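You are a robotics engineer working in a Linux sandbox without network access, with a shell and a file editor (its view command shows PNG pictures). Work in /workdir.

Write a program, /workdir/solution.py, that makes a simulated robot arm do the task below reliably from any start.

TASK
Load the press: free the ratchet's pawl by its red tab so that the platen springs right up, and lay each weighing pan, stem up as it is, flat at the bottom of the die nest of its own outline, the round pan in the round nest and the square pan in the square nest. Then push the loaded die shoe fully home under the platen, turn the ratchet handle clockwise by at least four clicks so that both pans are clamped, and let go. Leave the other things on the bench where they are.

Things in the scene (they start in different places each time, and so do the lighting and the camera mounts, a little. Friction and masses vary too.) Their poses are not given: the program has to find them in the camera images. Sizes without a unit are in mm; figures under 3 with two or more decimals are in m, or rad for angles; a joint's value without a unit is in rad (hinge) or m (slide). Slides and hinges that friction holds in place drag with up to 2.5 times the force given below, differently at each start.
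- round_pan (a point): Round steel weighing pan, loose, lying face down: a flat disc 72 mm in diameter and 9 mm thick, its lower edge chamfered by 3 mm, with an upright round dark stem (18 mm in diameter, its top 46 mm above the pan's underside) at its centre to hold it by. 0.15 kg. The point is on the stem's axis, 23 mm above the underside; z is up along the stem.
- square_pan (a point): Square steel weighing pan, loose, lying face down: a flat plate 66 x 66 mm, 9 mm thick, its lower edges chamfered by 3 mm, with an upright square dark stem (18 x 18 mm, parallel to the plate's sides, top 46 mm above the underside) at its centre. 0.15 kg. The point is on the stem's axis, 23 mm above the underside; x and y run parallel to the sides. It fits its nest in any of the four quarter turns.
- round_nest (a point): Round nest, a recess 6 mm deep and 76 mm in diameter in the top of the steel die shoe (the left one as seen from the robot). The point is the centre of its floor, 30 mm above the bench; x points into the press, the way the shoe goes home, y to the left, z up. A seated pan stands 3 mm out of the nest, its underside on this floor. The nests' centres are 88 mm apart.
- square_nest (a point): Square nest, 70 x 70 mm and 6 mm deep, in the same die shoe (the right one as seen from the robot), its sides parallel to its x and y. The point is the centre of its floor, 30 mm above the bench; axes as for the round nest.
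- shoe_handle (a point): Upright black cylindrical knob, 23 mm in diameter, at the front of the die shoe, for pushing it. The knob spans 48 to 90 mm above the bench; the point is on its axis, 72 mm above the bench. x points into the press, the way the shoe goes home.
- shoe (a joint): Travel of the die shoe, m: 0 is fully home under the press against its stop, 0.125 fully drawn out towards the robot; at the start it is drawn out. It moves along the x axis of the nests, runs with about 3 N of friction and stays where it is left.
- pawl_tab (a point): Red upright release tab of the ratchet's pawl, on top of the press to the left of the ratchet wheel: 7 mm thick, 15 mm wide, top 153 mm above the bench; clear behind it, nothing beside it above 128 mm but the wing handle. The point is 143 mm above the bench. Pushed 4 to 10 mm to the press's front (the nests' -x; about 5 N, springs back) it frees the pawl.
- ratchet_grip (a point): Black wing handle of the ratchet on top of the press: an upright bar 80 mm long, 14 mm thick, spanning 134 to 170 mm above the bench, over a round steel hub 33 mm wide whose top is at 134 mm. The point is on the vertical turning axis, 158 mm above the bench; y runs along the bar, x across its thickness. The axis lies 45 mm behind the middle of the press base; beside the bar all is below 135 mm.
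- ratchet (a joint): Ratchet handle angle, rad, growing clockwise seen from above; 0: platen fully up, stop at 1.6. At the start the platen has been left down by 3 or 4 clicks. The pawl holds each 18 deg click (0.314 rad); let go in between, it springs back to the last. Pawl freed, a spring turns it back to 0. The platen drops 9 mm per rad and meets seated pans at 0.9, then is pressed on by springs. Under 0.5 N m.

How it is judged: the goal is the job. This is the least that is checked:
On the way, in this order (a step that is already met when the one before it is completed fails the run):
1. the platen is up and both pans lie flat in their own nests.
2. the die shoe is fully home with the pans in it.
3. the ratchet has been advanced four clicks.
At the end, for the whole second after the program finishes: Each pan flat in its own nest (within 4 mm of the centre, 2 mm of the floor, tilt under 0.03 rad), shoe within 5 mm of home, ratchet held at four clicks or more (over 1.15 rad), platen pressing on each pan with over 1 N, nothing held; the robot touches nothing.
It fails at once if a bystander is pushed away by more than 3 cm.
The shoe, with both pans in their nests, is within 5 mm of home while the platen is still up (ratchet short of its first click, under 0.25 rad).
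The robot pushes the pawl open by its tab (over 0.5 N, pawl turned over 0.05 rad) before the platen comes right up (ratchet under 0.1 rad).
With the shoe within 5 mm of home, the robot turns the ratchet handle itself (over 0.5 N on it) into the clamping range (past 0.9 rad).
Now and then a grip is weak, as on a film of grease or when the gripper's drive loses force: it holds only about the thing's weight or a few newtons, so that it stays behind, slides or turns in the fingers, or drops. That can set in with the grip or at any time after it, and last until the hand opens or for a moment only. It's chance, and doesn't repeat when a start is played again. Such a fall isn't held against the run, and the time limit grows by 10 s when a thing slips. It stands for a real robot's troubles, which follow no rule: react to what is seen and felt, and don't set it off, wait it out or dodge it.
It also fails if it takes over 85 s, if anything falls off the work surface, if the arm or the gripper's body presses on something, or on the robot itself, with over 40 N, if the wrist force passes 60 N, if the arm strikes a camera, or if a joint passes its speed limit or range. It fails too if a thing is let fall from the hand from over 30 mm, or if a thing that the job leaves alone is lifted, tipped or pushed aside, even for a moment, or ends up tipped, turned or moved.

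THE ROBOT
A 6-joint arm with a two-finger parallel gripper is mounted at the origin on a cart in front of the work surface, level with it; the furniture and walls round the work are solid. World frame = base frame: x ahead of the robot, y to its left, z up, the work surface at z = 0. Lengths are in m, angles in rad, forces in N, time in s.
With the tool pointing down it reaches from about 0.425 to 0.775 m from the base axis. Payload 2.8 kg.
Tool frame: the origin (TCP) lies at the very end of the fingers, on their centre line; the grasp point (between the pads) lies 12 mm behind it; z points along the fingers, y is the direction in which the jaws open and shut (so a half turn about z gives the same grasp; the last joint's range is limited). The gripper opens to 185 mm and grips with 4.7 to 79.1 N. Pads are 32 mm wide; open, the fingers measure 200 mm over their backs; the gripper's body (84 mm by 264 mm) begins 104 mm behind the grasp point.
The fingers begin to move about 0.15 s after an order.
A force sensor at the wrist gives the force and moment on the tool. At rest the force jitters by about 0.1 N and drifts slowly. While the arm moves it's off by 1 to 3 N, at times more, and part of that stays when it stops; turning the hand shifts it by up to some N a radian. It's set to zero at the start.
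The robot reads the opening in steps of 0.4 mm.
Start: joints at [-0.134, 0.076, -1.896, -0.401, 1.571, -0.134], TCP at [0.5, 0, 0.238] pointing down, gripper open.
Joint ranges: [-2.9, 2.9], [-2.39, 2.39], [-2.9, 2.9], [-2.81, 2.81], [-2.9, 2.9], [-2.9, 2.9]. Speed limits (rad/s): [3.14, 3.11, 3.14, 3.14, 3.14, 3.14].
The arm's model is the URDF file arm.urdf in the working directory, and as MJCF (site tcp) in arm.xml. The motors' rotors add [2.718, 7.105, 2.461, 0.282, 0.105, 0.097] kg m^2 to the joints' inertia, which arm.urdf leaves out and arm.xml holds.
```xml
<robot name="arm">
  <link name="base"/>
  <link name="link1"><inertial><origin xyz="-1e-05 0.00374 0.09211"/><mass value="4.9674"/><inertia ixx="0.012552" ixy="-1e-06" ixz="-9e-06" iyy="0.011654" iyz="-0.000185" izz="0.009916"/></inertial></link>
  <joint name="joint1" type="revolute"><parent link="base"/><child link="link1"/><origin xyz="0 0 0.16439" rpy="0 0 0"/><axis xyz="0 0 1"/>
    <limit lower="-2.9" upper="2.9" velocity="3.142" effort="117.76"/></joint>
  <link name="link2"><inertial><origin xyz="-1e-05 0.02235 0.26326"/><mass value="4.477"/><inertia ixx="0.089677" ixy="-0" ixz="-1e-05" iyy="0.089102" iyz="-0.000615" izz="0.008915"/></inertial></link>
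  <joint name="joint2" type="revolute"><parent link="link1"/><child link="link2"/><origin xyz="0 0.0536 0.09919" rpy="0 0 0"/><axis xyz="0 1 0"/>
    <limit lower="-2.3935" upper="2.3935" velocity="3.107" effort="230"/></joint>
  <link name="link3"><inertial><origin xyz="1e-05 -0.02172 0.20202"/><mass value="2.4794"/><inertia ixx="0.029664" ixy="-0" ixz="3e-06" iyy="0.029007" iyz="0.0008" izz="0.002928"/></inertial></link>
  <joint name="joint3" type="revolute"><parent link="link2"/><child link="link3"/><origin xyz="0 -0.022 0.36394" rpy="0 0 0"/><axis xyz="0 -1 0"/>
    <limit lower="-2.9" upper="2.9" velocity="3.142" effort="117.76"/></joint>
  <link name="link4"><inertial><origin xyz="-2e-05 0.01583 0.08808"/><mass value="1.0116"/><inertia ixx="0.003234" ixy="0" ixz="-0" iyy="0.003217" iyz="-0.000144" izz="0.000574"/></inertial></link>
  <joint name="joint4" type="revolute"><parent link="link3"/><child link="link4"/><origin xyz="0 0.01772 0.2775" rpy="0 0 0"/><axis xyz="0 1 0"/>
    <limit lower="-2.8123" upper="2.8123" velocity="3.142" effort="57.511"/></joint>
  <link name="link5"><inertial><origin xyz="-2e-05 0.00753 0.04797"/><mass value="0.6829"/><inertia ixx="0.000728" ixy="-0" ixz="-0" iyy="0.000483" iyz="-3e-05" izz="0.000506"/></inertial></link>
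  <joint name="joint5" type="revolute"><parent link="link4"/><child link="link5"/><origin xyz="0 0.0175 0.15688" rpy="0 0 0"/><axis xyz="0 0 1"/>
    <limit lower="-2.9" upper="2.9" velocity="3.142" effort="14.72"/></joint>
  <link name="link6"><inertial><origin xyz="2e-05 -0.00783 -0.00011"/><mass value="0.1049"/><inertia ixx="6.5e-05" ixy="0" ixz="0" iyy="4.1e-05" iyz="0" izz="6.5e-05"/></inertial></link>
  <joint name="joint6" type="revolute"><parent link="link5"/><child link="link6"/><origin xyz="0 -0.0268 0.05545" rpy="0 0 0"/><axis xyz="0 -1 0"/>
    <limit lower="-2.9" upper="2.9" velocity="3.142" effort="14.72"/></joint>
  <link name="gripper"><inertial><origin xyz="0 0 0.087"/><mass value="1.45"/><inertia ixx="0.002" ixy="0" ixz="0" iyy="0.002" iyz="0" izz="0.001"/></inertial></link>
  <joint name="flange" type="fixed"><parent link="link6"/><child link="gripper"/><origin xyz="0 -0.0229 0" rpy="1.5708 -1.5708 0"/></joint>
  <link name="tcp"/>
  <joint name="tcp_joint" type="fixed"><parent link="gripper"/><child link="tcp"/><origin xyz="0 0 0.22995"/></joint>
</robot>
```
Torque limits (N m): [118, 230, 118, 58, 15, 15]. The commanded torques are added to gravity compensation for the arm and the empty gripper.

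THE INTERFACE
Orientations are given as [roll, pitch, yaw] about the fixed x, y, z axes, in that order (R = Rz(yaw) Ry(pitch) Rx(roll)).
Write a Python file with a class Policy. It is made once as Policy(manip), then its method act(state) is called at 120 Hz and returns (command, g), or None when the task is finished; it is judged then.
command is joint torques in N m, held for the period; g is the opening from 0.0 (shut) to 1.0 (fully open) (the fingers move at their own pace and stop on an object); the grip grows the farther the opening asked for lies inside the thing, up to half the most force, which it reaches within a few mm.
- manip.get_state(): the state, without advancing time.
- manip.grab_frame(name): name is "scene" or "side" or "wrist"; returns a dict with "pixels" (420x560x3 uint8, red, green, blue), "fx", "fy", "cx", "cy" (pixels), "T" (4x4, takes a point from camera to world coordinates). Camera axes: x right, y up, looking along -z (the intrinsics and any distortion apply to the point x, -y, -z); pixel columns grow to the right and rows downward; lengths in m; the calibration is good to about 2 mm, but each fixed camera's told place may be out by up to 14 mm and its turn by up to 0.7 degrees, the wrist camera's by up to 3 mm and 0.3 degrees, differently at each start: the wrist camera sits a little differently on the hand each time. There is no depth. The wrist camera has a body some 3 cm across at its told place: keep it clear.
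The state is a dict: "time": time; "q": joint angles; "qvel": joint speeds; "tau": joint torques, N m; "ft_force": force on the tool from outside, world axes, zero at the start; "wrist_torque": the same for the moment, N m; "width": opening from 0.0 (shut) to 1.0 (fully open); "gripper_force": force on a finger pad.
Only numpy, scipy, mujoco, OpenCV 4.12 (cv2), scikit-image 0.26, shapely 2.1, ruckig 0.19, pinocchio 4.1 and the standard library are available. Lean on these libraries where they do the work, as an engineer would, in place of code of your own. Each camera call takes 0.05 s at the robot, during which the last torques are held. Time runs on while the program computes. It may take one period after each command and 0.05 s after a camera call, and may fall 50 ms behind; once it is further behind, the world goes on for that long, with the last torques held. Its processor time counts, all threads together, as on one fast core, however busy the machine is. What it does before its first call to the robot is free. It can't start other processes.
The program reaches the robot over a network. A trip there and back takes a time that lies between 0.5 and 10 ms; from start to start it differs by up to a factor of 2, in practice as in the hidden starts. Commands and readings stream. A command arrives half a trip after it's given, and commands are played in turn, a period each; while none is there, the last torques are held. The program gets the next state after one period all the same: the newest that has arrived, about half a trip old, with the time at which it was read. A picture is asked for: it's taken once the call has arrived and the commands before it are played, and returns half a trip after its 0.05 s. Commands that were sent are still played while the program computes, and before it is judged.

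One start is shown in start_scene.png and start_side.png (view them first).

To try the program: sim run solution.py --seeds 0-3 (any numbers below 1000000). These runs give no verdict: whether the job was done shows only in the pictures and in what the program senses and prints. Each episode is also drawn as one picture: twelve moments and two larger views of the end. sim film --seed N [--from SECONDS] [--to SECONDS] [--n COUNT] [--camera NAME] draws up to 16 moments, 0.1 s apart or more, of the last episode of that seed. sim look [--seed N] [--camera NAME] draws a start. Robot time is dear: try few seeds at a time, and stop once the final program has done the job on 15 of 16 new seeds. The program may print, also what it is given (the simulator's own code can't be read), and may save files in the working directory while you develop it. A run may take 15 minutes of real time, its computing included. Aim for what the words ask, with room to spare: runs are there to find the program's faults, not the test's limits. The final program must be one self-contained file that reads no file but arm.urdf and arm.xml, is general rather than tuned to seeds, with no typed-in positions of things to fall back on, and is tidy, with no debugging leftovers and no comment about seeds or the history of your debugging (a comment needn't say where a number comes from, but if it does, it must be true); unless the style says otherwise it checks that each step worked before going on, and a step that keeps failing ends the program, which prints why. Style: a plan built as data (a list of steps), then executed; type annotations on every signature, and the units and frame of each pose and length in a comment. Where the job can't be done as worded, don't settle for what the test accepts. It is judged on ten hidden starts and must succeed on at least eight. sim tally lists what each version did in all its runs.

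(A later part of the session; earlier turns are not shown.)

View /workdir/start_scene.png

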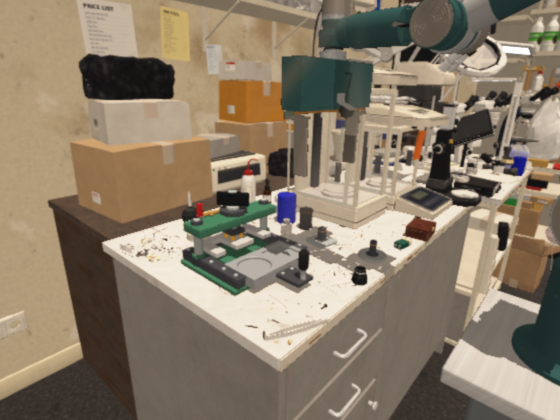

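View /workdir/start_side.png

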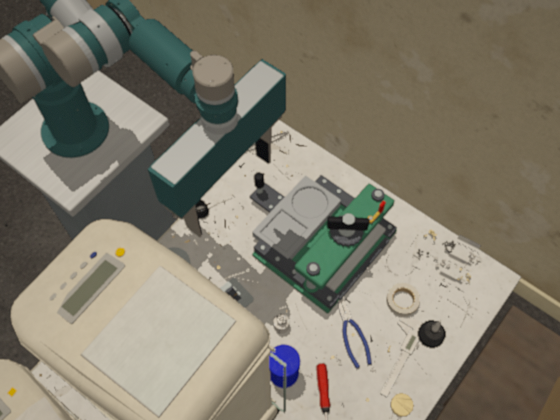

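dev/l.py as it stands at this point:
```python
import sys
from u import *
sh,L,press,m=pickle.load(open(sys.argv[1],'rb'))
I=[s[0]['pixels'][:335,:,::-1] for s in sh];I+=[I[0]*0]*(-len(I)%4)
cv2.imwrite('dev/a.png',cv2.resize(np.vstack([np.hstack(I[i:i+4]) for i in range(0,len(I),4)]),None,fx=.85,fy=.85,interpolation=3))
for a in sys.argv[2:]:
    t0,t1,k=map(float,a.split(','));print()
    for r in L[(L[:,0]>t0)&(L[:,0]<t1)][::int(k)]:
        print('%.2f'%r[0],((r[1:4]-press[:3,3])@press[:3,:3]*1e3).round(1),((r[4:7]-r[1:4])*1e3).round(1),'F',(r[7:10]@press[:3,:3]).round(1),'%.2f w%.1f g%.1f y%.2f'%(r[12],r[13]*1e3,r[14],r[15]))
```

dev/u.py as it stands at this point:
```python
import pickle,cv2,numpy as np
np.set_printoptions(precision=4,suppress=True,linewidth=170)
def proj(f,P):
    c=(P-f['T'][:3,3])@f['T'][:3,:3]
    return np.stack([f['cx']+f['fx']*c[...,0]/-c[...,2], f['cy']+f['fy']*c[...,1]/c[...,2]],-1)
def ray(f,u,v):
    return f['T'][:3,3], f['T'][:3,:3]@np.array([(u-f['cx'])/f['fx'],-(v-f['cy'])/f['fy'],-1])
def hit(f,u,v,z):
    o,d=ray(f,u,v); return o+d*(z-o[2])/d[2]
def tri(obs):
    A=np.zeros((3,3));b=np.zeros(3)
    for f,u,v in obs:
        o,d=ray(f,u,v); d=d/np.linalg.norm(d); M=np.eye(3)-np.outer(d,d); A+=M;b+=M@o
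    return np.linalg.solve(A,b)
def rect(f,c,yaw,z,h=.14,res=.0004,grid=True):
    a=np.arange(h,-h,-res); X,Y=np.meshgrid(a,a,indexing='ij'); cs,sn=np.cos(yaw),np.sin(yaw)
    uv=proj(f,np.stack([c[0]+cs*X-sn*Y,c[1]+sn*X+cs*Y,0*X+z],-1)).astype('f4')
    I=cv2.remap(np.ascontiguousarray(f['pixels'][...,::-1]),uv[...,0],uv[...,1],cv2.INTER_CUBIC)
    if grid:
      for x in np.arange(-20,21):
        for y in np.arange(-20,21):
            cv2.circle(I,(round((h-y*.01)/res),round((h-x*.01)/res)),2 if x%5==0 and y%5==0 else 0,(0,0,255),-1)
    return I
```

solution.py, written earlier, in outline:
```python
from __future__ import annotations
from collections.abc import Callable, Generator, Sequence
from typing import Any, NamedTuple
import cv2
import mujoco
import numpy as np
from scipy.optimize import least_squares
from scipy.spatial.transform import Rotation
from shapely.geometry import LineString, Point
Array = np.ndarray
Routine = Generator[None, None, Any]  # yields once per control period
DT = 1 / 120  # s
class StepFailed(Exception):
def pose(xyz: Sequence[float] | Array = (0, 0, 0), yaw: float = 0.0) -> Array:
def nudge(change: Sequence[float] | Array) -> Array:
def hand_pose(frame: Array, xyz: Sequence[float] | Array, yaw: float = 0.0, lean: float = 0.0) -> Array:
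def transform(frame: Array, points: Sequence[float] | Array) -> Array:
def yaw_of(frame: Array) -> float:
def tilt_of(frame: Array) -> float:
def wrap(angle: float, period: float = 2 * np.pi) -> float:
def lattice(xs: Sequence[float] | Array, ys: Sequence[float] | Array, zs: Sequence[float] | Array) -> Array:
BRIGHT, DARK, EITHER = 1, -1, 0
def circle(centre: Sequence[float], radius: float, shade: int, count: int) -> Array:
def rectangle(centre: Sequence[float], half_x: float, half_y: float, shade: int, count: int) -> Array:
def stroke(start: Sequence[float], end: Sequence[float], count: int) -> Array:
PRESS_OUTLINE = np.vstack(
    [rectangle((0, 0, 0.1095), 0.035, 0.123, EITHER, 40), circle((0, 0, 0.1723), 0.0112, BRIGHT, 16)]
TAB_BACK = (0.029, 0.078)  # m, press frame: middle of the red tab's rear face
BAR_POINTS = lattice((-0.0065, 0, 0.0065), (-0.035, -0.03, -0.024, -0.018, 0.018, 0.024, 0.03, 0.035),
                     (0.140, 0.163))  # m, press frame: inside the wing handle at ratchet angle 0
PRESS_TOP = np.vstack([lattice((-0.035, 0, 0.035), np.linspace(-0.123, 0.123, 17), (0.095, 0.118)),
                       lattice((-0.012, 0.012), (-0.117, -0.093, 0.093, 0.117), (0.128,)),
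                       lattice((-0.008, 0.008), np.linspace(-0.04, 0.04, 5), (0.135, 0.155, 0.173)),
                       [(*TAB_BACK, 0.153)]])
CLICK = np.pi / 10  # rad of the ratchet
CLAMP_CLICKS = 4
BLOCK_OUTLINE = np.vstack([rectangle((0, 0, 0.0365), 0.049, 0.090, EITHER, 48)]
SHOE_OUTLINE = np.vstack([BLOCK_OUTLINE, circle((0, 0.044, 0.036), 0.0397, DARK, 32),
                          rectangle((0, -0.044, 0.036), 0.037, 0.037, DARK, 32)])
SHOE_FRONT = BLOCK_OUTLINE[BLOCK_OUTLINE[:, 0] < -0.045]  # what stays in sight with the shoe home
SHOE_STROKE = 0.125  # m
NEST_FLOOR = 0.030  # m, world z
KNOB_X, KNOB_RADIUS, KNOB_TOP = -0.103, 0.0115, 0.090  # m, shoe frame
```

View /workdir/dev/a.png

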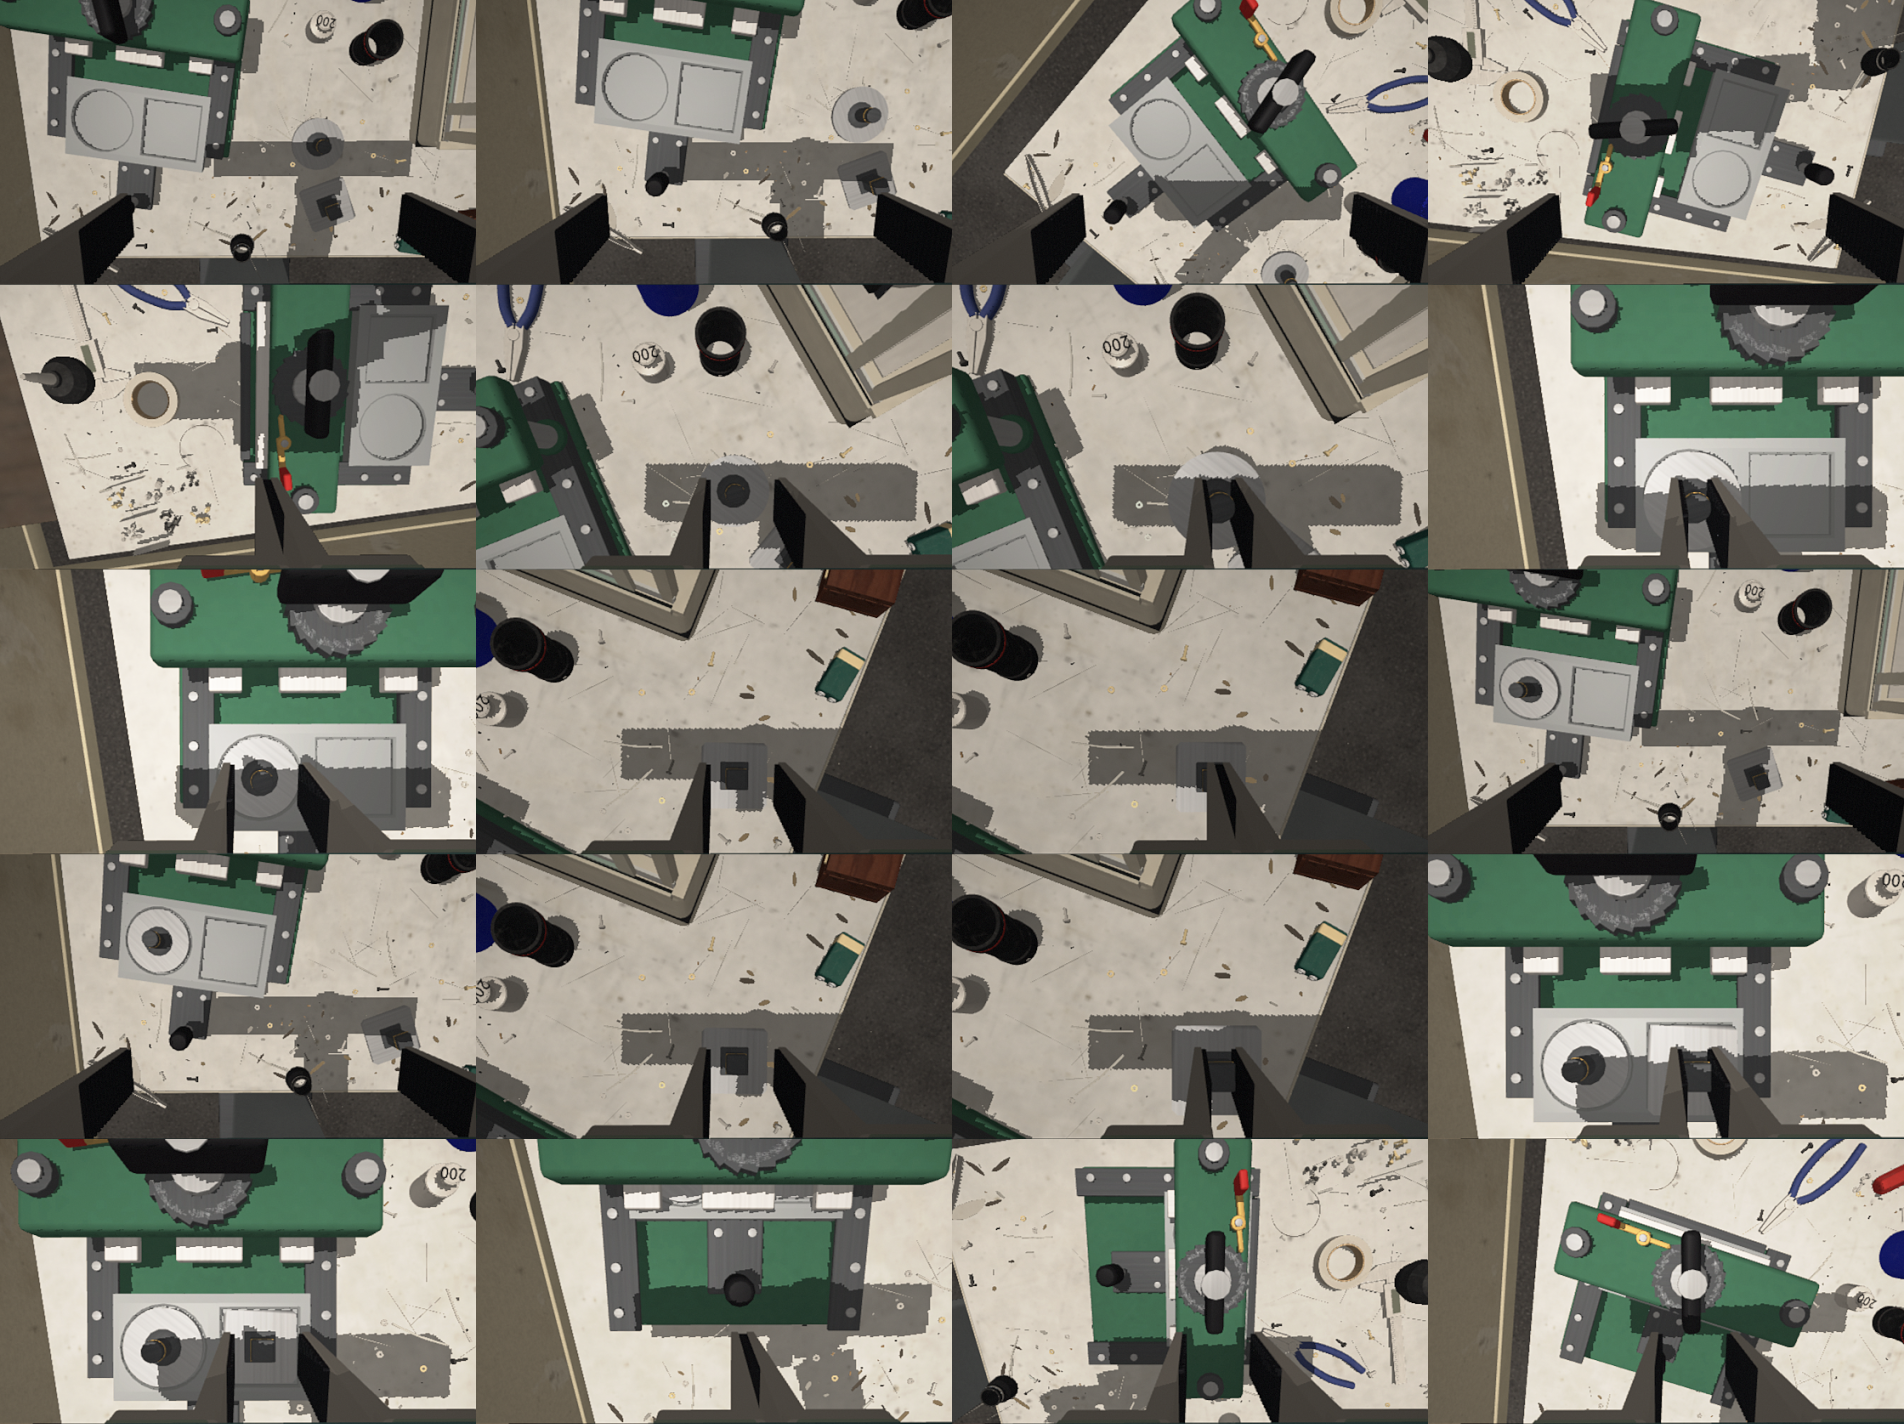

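```bash
cd /workdir; python dev/l.py dev/run_670008.pkl 18.2,18.6,2 34.2,34.9,3; cat > dev/t3.py <<'E'
import sys; sys.path.insert(0,'.')
from u import *
import solution as S
from scipy.spatial.transform import Rotation as Ro
sh,L,press,m=pickle.load(open('dev/run_670008.pkl','rb'))
T=[s[1] for s in sh];raw=[s[0]['pixels'][...,::-1] for s in sh];sh=[S.Shot(*s[:3],m) for s in sh]
def show(n,P,ref,ss,pan):
    o=np.linalg.inv(ref)@P;print(n,o[:3,3]*1e3,Ro.from_matrix(o[:3,:3]).as_rotvec(),[round(S.support(ss,k,P),2) for k in pan[3:]])
I=[]
for pan,ids,held in ((S.ROUND_PAN,(8,11,12,15,16),(6,7)),(S.SQUARE_PAN,(16,),(14,15))):
    nest=press@S.pose((-.119,pan.nest_y,.03));ss=[sh[i] for i in ids]
    show('seated',S.refine(ss,np.r_[pan.rim,pan.collar,pan.stem],nest,S.ANY_WAY),nest,ss,pan)
    for i in held:
        g=S.hand_pose(np.eye(4),(0.0024,0,.021),0,S.tilt_of(T[i]));g[0,3]=.012*g[0,2];e=T[i]@np.linalg.inv(g)
        print(S.find_held_pan(sh[i],pan,e) is not None)
        for sp in (S.UPRIGHT,S.ANY_WAY):
            P=S.refine([sh[i]],np.r_[pan.rim,pan.collar,pan.stem],e,sp);show(i,P,e,[sh[i]],pan)
        im=raw[i].copy();im[sh[i].free<1,0]+=40;im=cv2.resize(im[170:335,220:390],None,fx=5,fy=5,interpolation=2)
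        for u in sh[i].project(S.transform(e,np.r_[pan.rim,pan.collar,pan.stem][:,:3])):cv2.circle(im,tuple(((u+.5-[220,170])*5).astype(int)),2,(0,0,255),-1)
        I.append(im)
cv2.imwrite('dev/b.png',np.vstack([np.hstack(I[:2]),np.hstack(I[2:])]))
E
python dev/t3.py
```

View /workdir/dev/b.png

```text

18.21 [-116.5   43.9   55.9] [0. 0. 0.] F [-0.6 -0.3 -2.2] -0.00 w17.2 g39.6 y-0.14
18.23 [-116.5   43.9   55.6] [0. 0. 0.] F [-0.1 -0.6 -1.7] 0.01 w17.2 g39.5 y-0.14
18.24 [-116.5   43.9   55.2] [0. 0. 0.] F [-0.5 -0.6 -2.3] -0.01 w17.2 g39.6 y-0.14
18.26 [-116.5   43.9   54.9] [0. 0. 0.] F [-0.  -0.1 -1.8] -0.01 w17.2 g39.5 y-0.14
18.27 [-116.5   44.    54.7] [-0.1 -0.  -0.1] F [-3.1 -1.1  6.7] -0.03 w17.2 g39.5 y-0.14
18.29 [-116.2   44.1   54.7] [-0.4 -0.1 -0.3] F [-0.6 -0.2  3.4] -0.01 w17.2 g39.6 y-0.14
18.31 [-116.    44.2   54.7] [-0.6 -0.1 -0.3] F [0.4 0.4 6.9] 0.02 w17.2 g39.6 y-0.14
18.32 [-116.1   44.1   54.9] [-0.5 -0.1 -0.4] F [-2.  -1.7 -2. ] -0.04 w17.2 g39.6 y-0.14
18.34 [-116.    44.2   55. ] [-0.6 -0.2 -0.6] F [1.5 1.5 1.3] 0.06 w17.2 g39.5 y-0.14
18.36 [-116.1   44.1   54.9] [-0.4 -0.1 -0.4] F [-0.3 -0.6 -1.4] -0.01 w17.2 g39.5 y-0.14
18.38 [-116.1   44.1   54.8] [-0.4 -0.1 -0.4] F [-0.4 -0.2 -3. ] -0.01 w17.2 g39.5 y-0.14
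18.39 [-116.1   44.2   54.9] [-0.5 -0.1 -0.5] F [ 0.3  0.4 -0.1] 0.02 w17.2 g39.5 y-0.14
18.41 [-116.1   44.1   54.9] [-0.5 -0.1 -0.5] F [ 0.4 -0.1 -0.9] 0.00 w17.2 g39.6 y-0.14
18.43 [-116.1   44.1   54.8] [-0.4 -0.1 -0.4] F [-0.5 -0.4 -2.3] -0.03 w17.2 g39.5 y-0.14
18.44 [-116.1   44.1   54.9] [-0.5 -0.1 -0.5] F [-0.2  0.3 -1.5] 0.00 w17.2 g39.5 y-0.14
18.46 [-116.1   44.1   54.9] [-0.5 -0.1 -0.5] F [ 0.3 -0.  -1. ] 0.01 w17.2 g39.5 y-0.14
18.48 [-116.1   44.1   54.8] [-0.4 -0.1 -0.4] F [ 0.1 -0.3 -2.2] -0.01 w17.2 g39.5 y-0.14
18.49 [-116.1   44.1   54.9] [-0.4 -0.1 -0.4] F [-0.1  0.1 -1.9] 0.00 w17.2 g39.6 y-0.14
18.51 [-116.1   44.1   54.9] [-0.5 -0.1 -0.5] F [ 0.1  0.2 -1.1] 0.01 w17.2 g39.6 y-0.14
18.52 [-116.1   44.1   54.9] [-0.5 -0.1 -0.4] F [ 0.  -0.2 -1.4] -0.00 w17.5 g16.3 y-0.14
18.54 [-116.1   44.1   54.9] [-0.5 -0.1 -0.4] F [-0.4 -0.2 -0.3] 0.01 w18.6 g0.0 y-0.14
18.56 [-116.    44.1   54.9] [-0.5 -0.1 -0.5] F [-0.1 -0.   1.3] 0.00 w20.1 g0.0 y-0.14
18.57 [-116.1   44.1   54.9] [-0.5 -0.1 -0.5] F [-0.2  0.   0.6] -0.01 w22.4 g0.0 y-0.14
18.59 [-116.1   44.1   54.9] [-0.5 -0.1 -0.5] F [-0.4 -0.1 -0.2] -0.02 w25.0 g0.0 y-0.14

34.21 [-116.3  -43.7   55.9] [ 0.   0.1 -0. ] F [-0.   0.2 -0.8] 0.01 w17.9 g39.5 y-0.14
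34.23 [-116.3  -43.7   55.4] [0.  0.1 0. ] F [ 0.2 -0.1 -1.3] 0.01 w17.9 g39.5 y-0.14
34.26 [-116.3  -43.7   54.9] [-0.   0.1 -0. ] F [-0.1 -0.5 -0.9] -0.01 w17.9 g39.5 y-0.14
34.28 [-116.3  -43.7   54.4] [-0.   0.1 -0. ] F [-0.   0.2 -0.6] -0.01 w17.9 g39.5 y-0.14
34.31 [-116.4  -43.7   53.8] [0.  0.1 0. ] F [-0.2  0.2 -1.5] 0.01 w17.9 g39.5 y-0.14
34.33 [-116.4  -43.7   53.3] [0.  0.1 0. ] F [ 0.1  0.3 -1.6] 0.00 w17.9 g39.5 y-0.14
34.36 [-116.3  -43.7   52.8] [-0.   0.1  0. ] F [ 0.6  0.3 -0.7] -0.01 w17.9 g39.5 y-0.14
34.38 [-116.3  -43.7   52.3] [-0.   0.1 -0. ] F [-0.1 -0.2 -0.7] -0.01 w17.9 g39.5 y-0.14
34.41 [-116.3  -43.7   51.8] [-0.   0.1 -0. ] F [ 0.2  0.1 -0.9] -0.01 w17.9 g39.5 y-0.14
34.43 [-116.3  -43.7   51.3] [-0.   0.1  0. ] F [-1.1  0.1  0.1] -0.01 w17.9 g39.5 y-0.14
34.46 [-115.9  -43.6   51.3] [-0.4  0.  -0.3] F [-1.2 -0.   4.8] 0.01 w17.9 g39.5 y-0.14
34.48 [-115.8  -43.5   51.4] [-0.6  0.  -0.4] F [ 1.7  0.9 -2. ] 0.01 w17.9 g39.5 y-0.14
34.51 [-115.7  -43.5   51.7] [-0.7 -0.  -0.7] F [1.8 1.6 2.2] 0.03 w17.9 g39.5 y-0.14
34.53 [-115.9  -43.6   51.5] [-0.5  0.  -0.5] F [-1.4 -0.6 -3.1] -0.03 w17.9 g39.5 y-0.14
34.56 [-115.9  -43.5   51.5] [-0.5 -0.  -0.5] F [-0.1  0.7  0. ] -0.01 w17.9 g39.5 y-0.14
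34.58 [-115.9  -43.6   51.4] [-0.4  0.  -0.4] F [-0.3 -0.5 -2.1] -0.01 w17.9 g39.5 y-0.14
34.61 [-115.9  -43.5   51.5] [-0.5  0.  -0.5] F [ 0.1  0.1 -0.3] 0.01 w17.9 g39.5 y-0.14
34.63 [-115.9  -43.6   51.4] [-0.5  0.  -0.5] F [-0.2  0.1 -1.4] -0.01 w17.9 g39.5 y-0.14
34.66 [-115.9  -43.5   51.5] [-0.5  0.  -0.5] F [ 0.   0.3 -0.5] -0.00 w17.9 g39.5 y-0.14
34.68 [-115.9  -43.6   51.5] [-0.5  0.  -0.5] F [ 0.1 -0.1 -1. ] -0.01 w17.9 g39.5 y-0.14
34.71 [-115.8  -43.5   51.5] [-0.5  0.  -0.5] F [0.2 0.  0.6] -0.01 w19.0 g0.0 y-0.14
34.73 [-115.9  -43.5   51.5] [-0.5  0.  -0.5] F [0.  0.1 0.2] 0.01 w22.0 g0.0 y-0.14
34.76 [-115.9  -43.5   51.5] [-0.5  0.  -0.5] F [0.5 0.3 0.5] 0.00 w25.4 g0.0 y-0.14
34.78 [-115.9  -43.5   51.5] [-0.5  0.  -0.5] F [0.2 0.4 0.2] -0.00 w29.5 g0.0 y-0.14
34.81 [-115.9  -43.5   51.5] [-0.5  0.  -0.5] F [0.3 0.3 0.2] -0.00 w33.9 g0.0 y-0.14
34.83 [-115.9  -43.5   51.5] [-0.5  0.  -0.5] F [0.2 0.3 0.5] -0.01 w38.0 g0.0 y-0.14
34.86 [-115.9  -43.5   51.5] [-0.5  0.  -0.5] F [0.1 0.4 0.4] 0.01 w40.3 g0.0 y-0.14
34.88 [-115.9  -43.6   51.5] [-0.5  0.  -0.5] F [-0.   0.3  0.3] 0.00 w41.8 g0.0 y-0.14
seated [-0.074   0.4052  0.846 ] [ 0.0277  0.0119 -0.0052] [0.96, 0.87, 0.88]
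False
6 [ 0.0467 -0.014   0.5638] [ 0.  0. -0.] [1.0, 0.23, 0.16]
6 [-0.0082  0.228   1.0176] [ 0.0385  0.0083 -0.0001] [1.0, 0.23, 0.16]
False
7 [0.1698 0.1395 0.4458] [-0.  0. -0.] [1.0, 0.23, 0.16]
7 [0.1698 0.0949 0.6681] [-0.005   0.0025 -0.0001] [1.0, 0.23, 0.31]
seated [0.5035 0.8422 3.9429] [ 0.0157  0.0217 -0.008 ] [0.85, 0.94, 1.0]
False
14 [-0.164  -0.0676  2.5098] [-0.     -0.      0.0128] [1.0, 0.23, 0.16]
14 [-0.0035  0.0567  2.4889] [ 0.0204 -0.0173  0.0122] [1.0, 0.23, 0.16]
False
15 [ 0.0003 -0.1555  3.5337] [0.     0.     0.0305] [0.92, 0.23, 0.16]
15 [ 3.2921 -0.1446 -2.7806] [-0.1503 -0.2948 -0.0056] [1.0, 0.16, 0.0]
```

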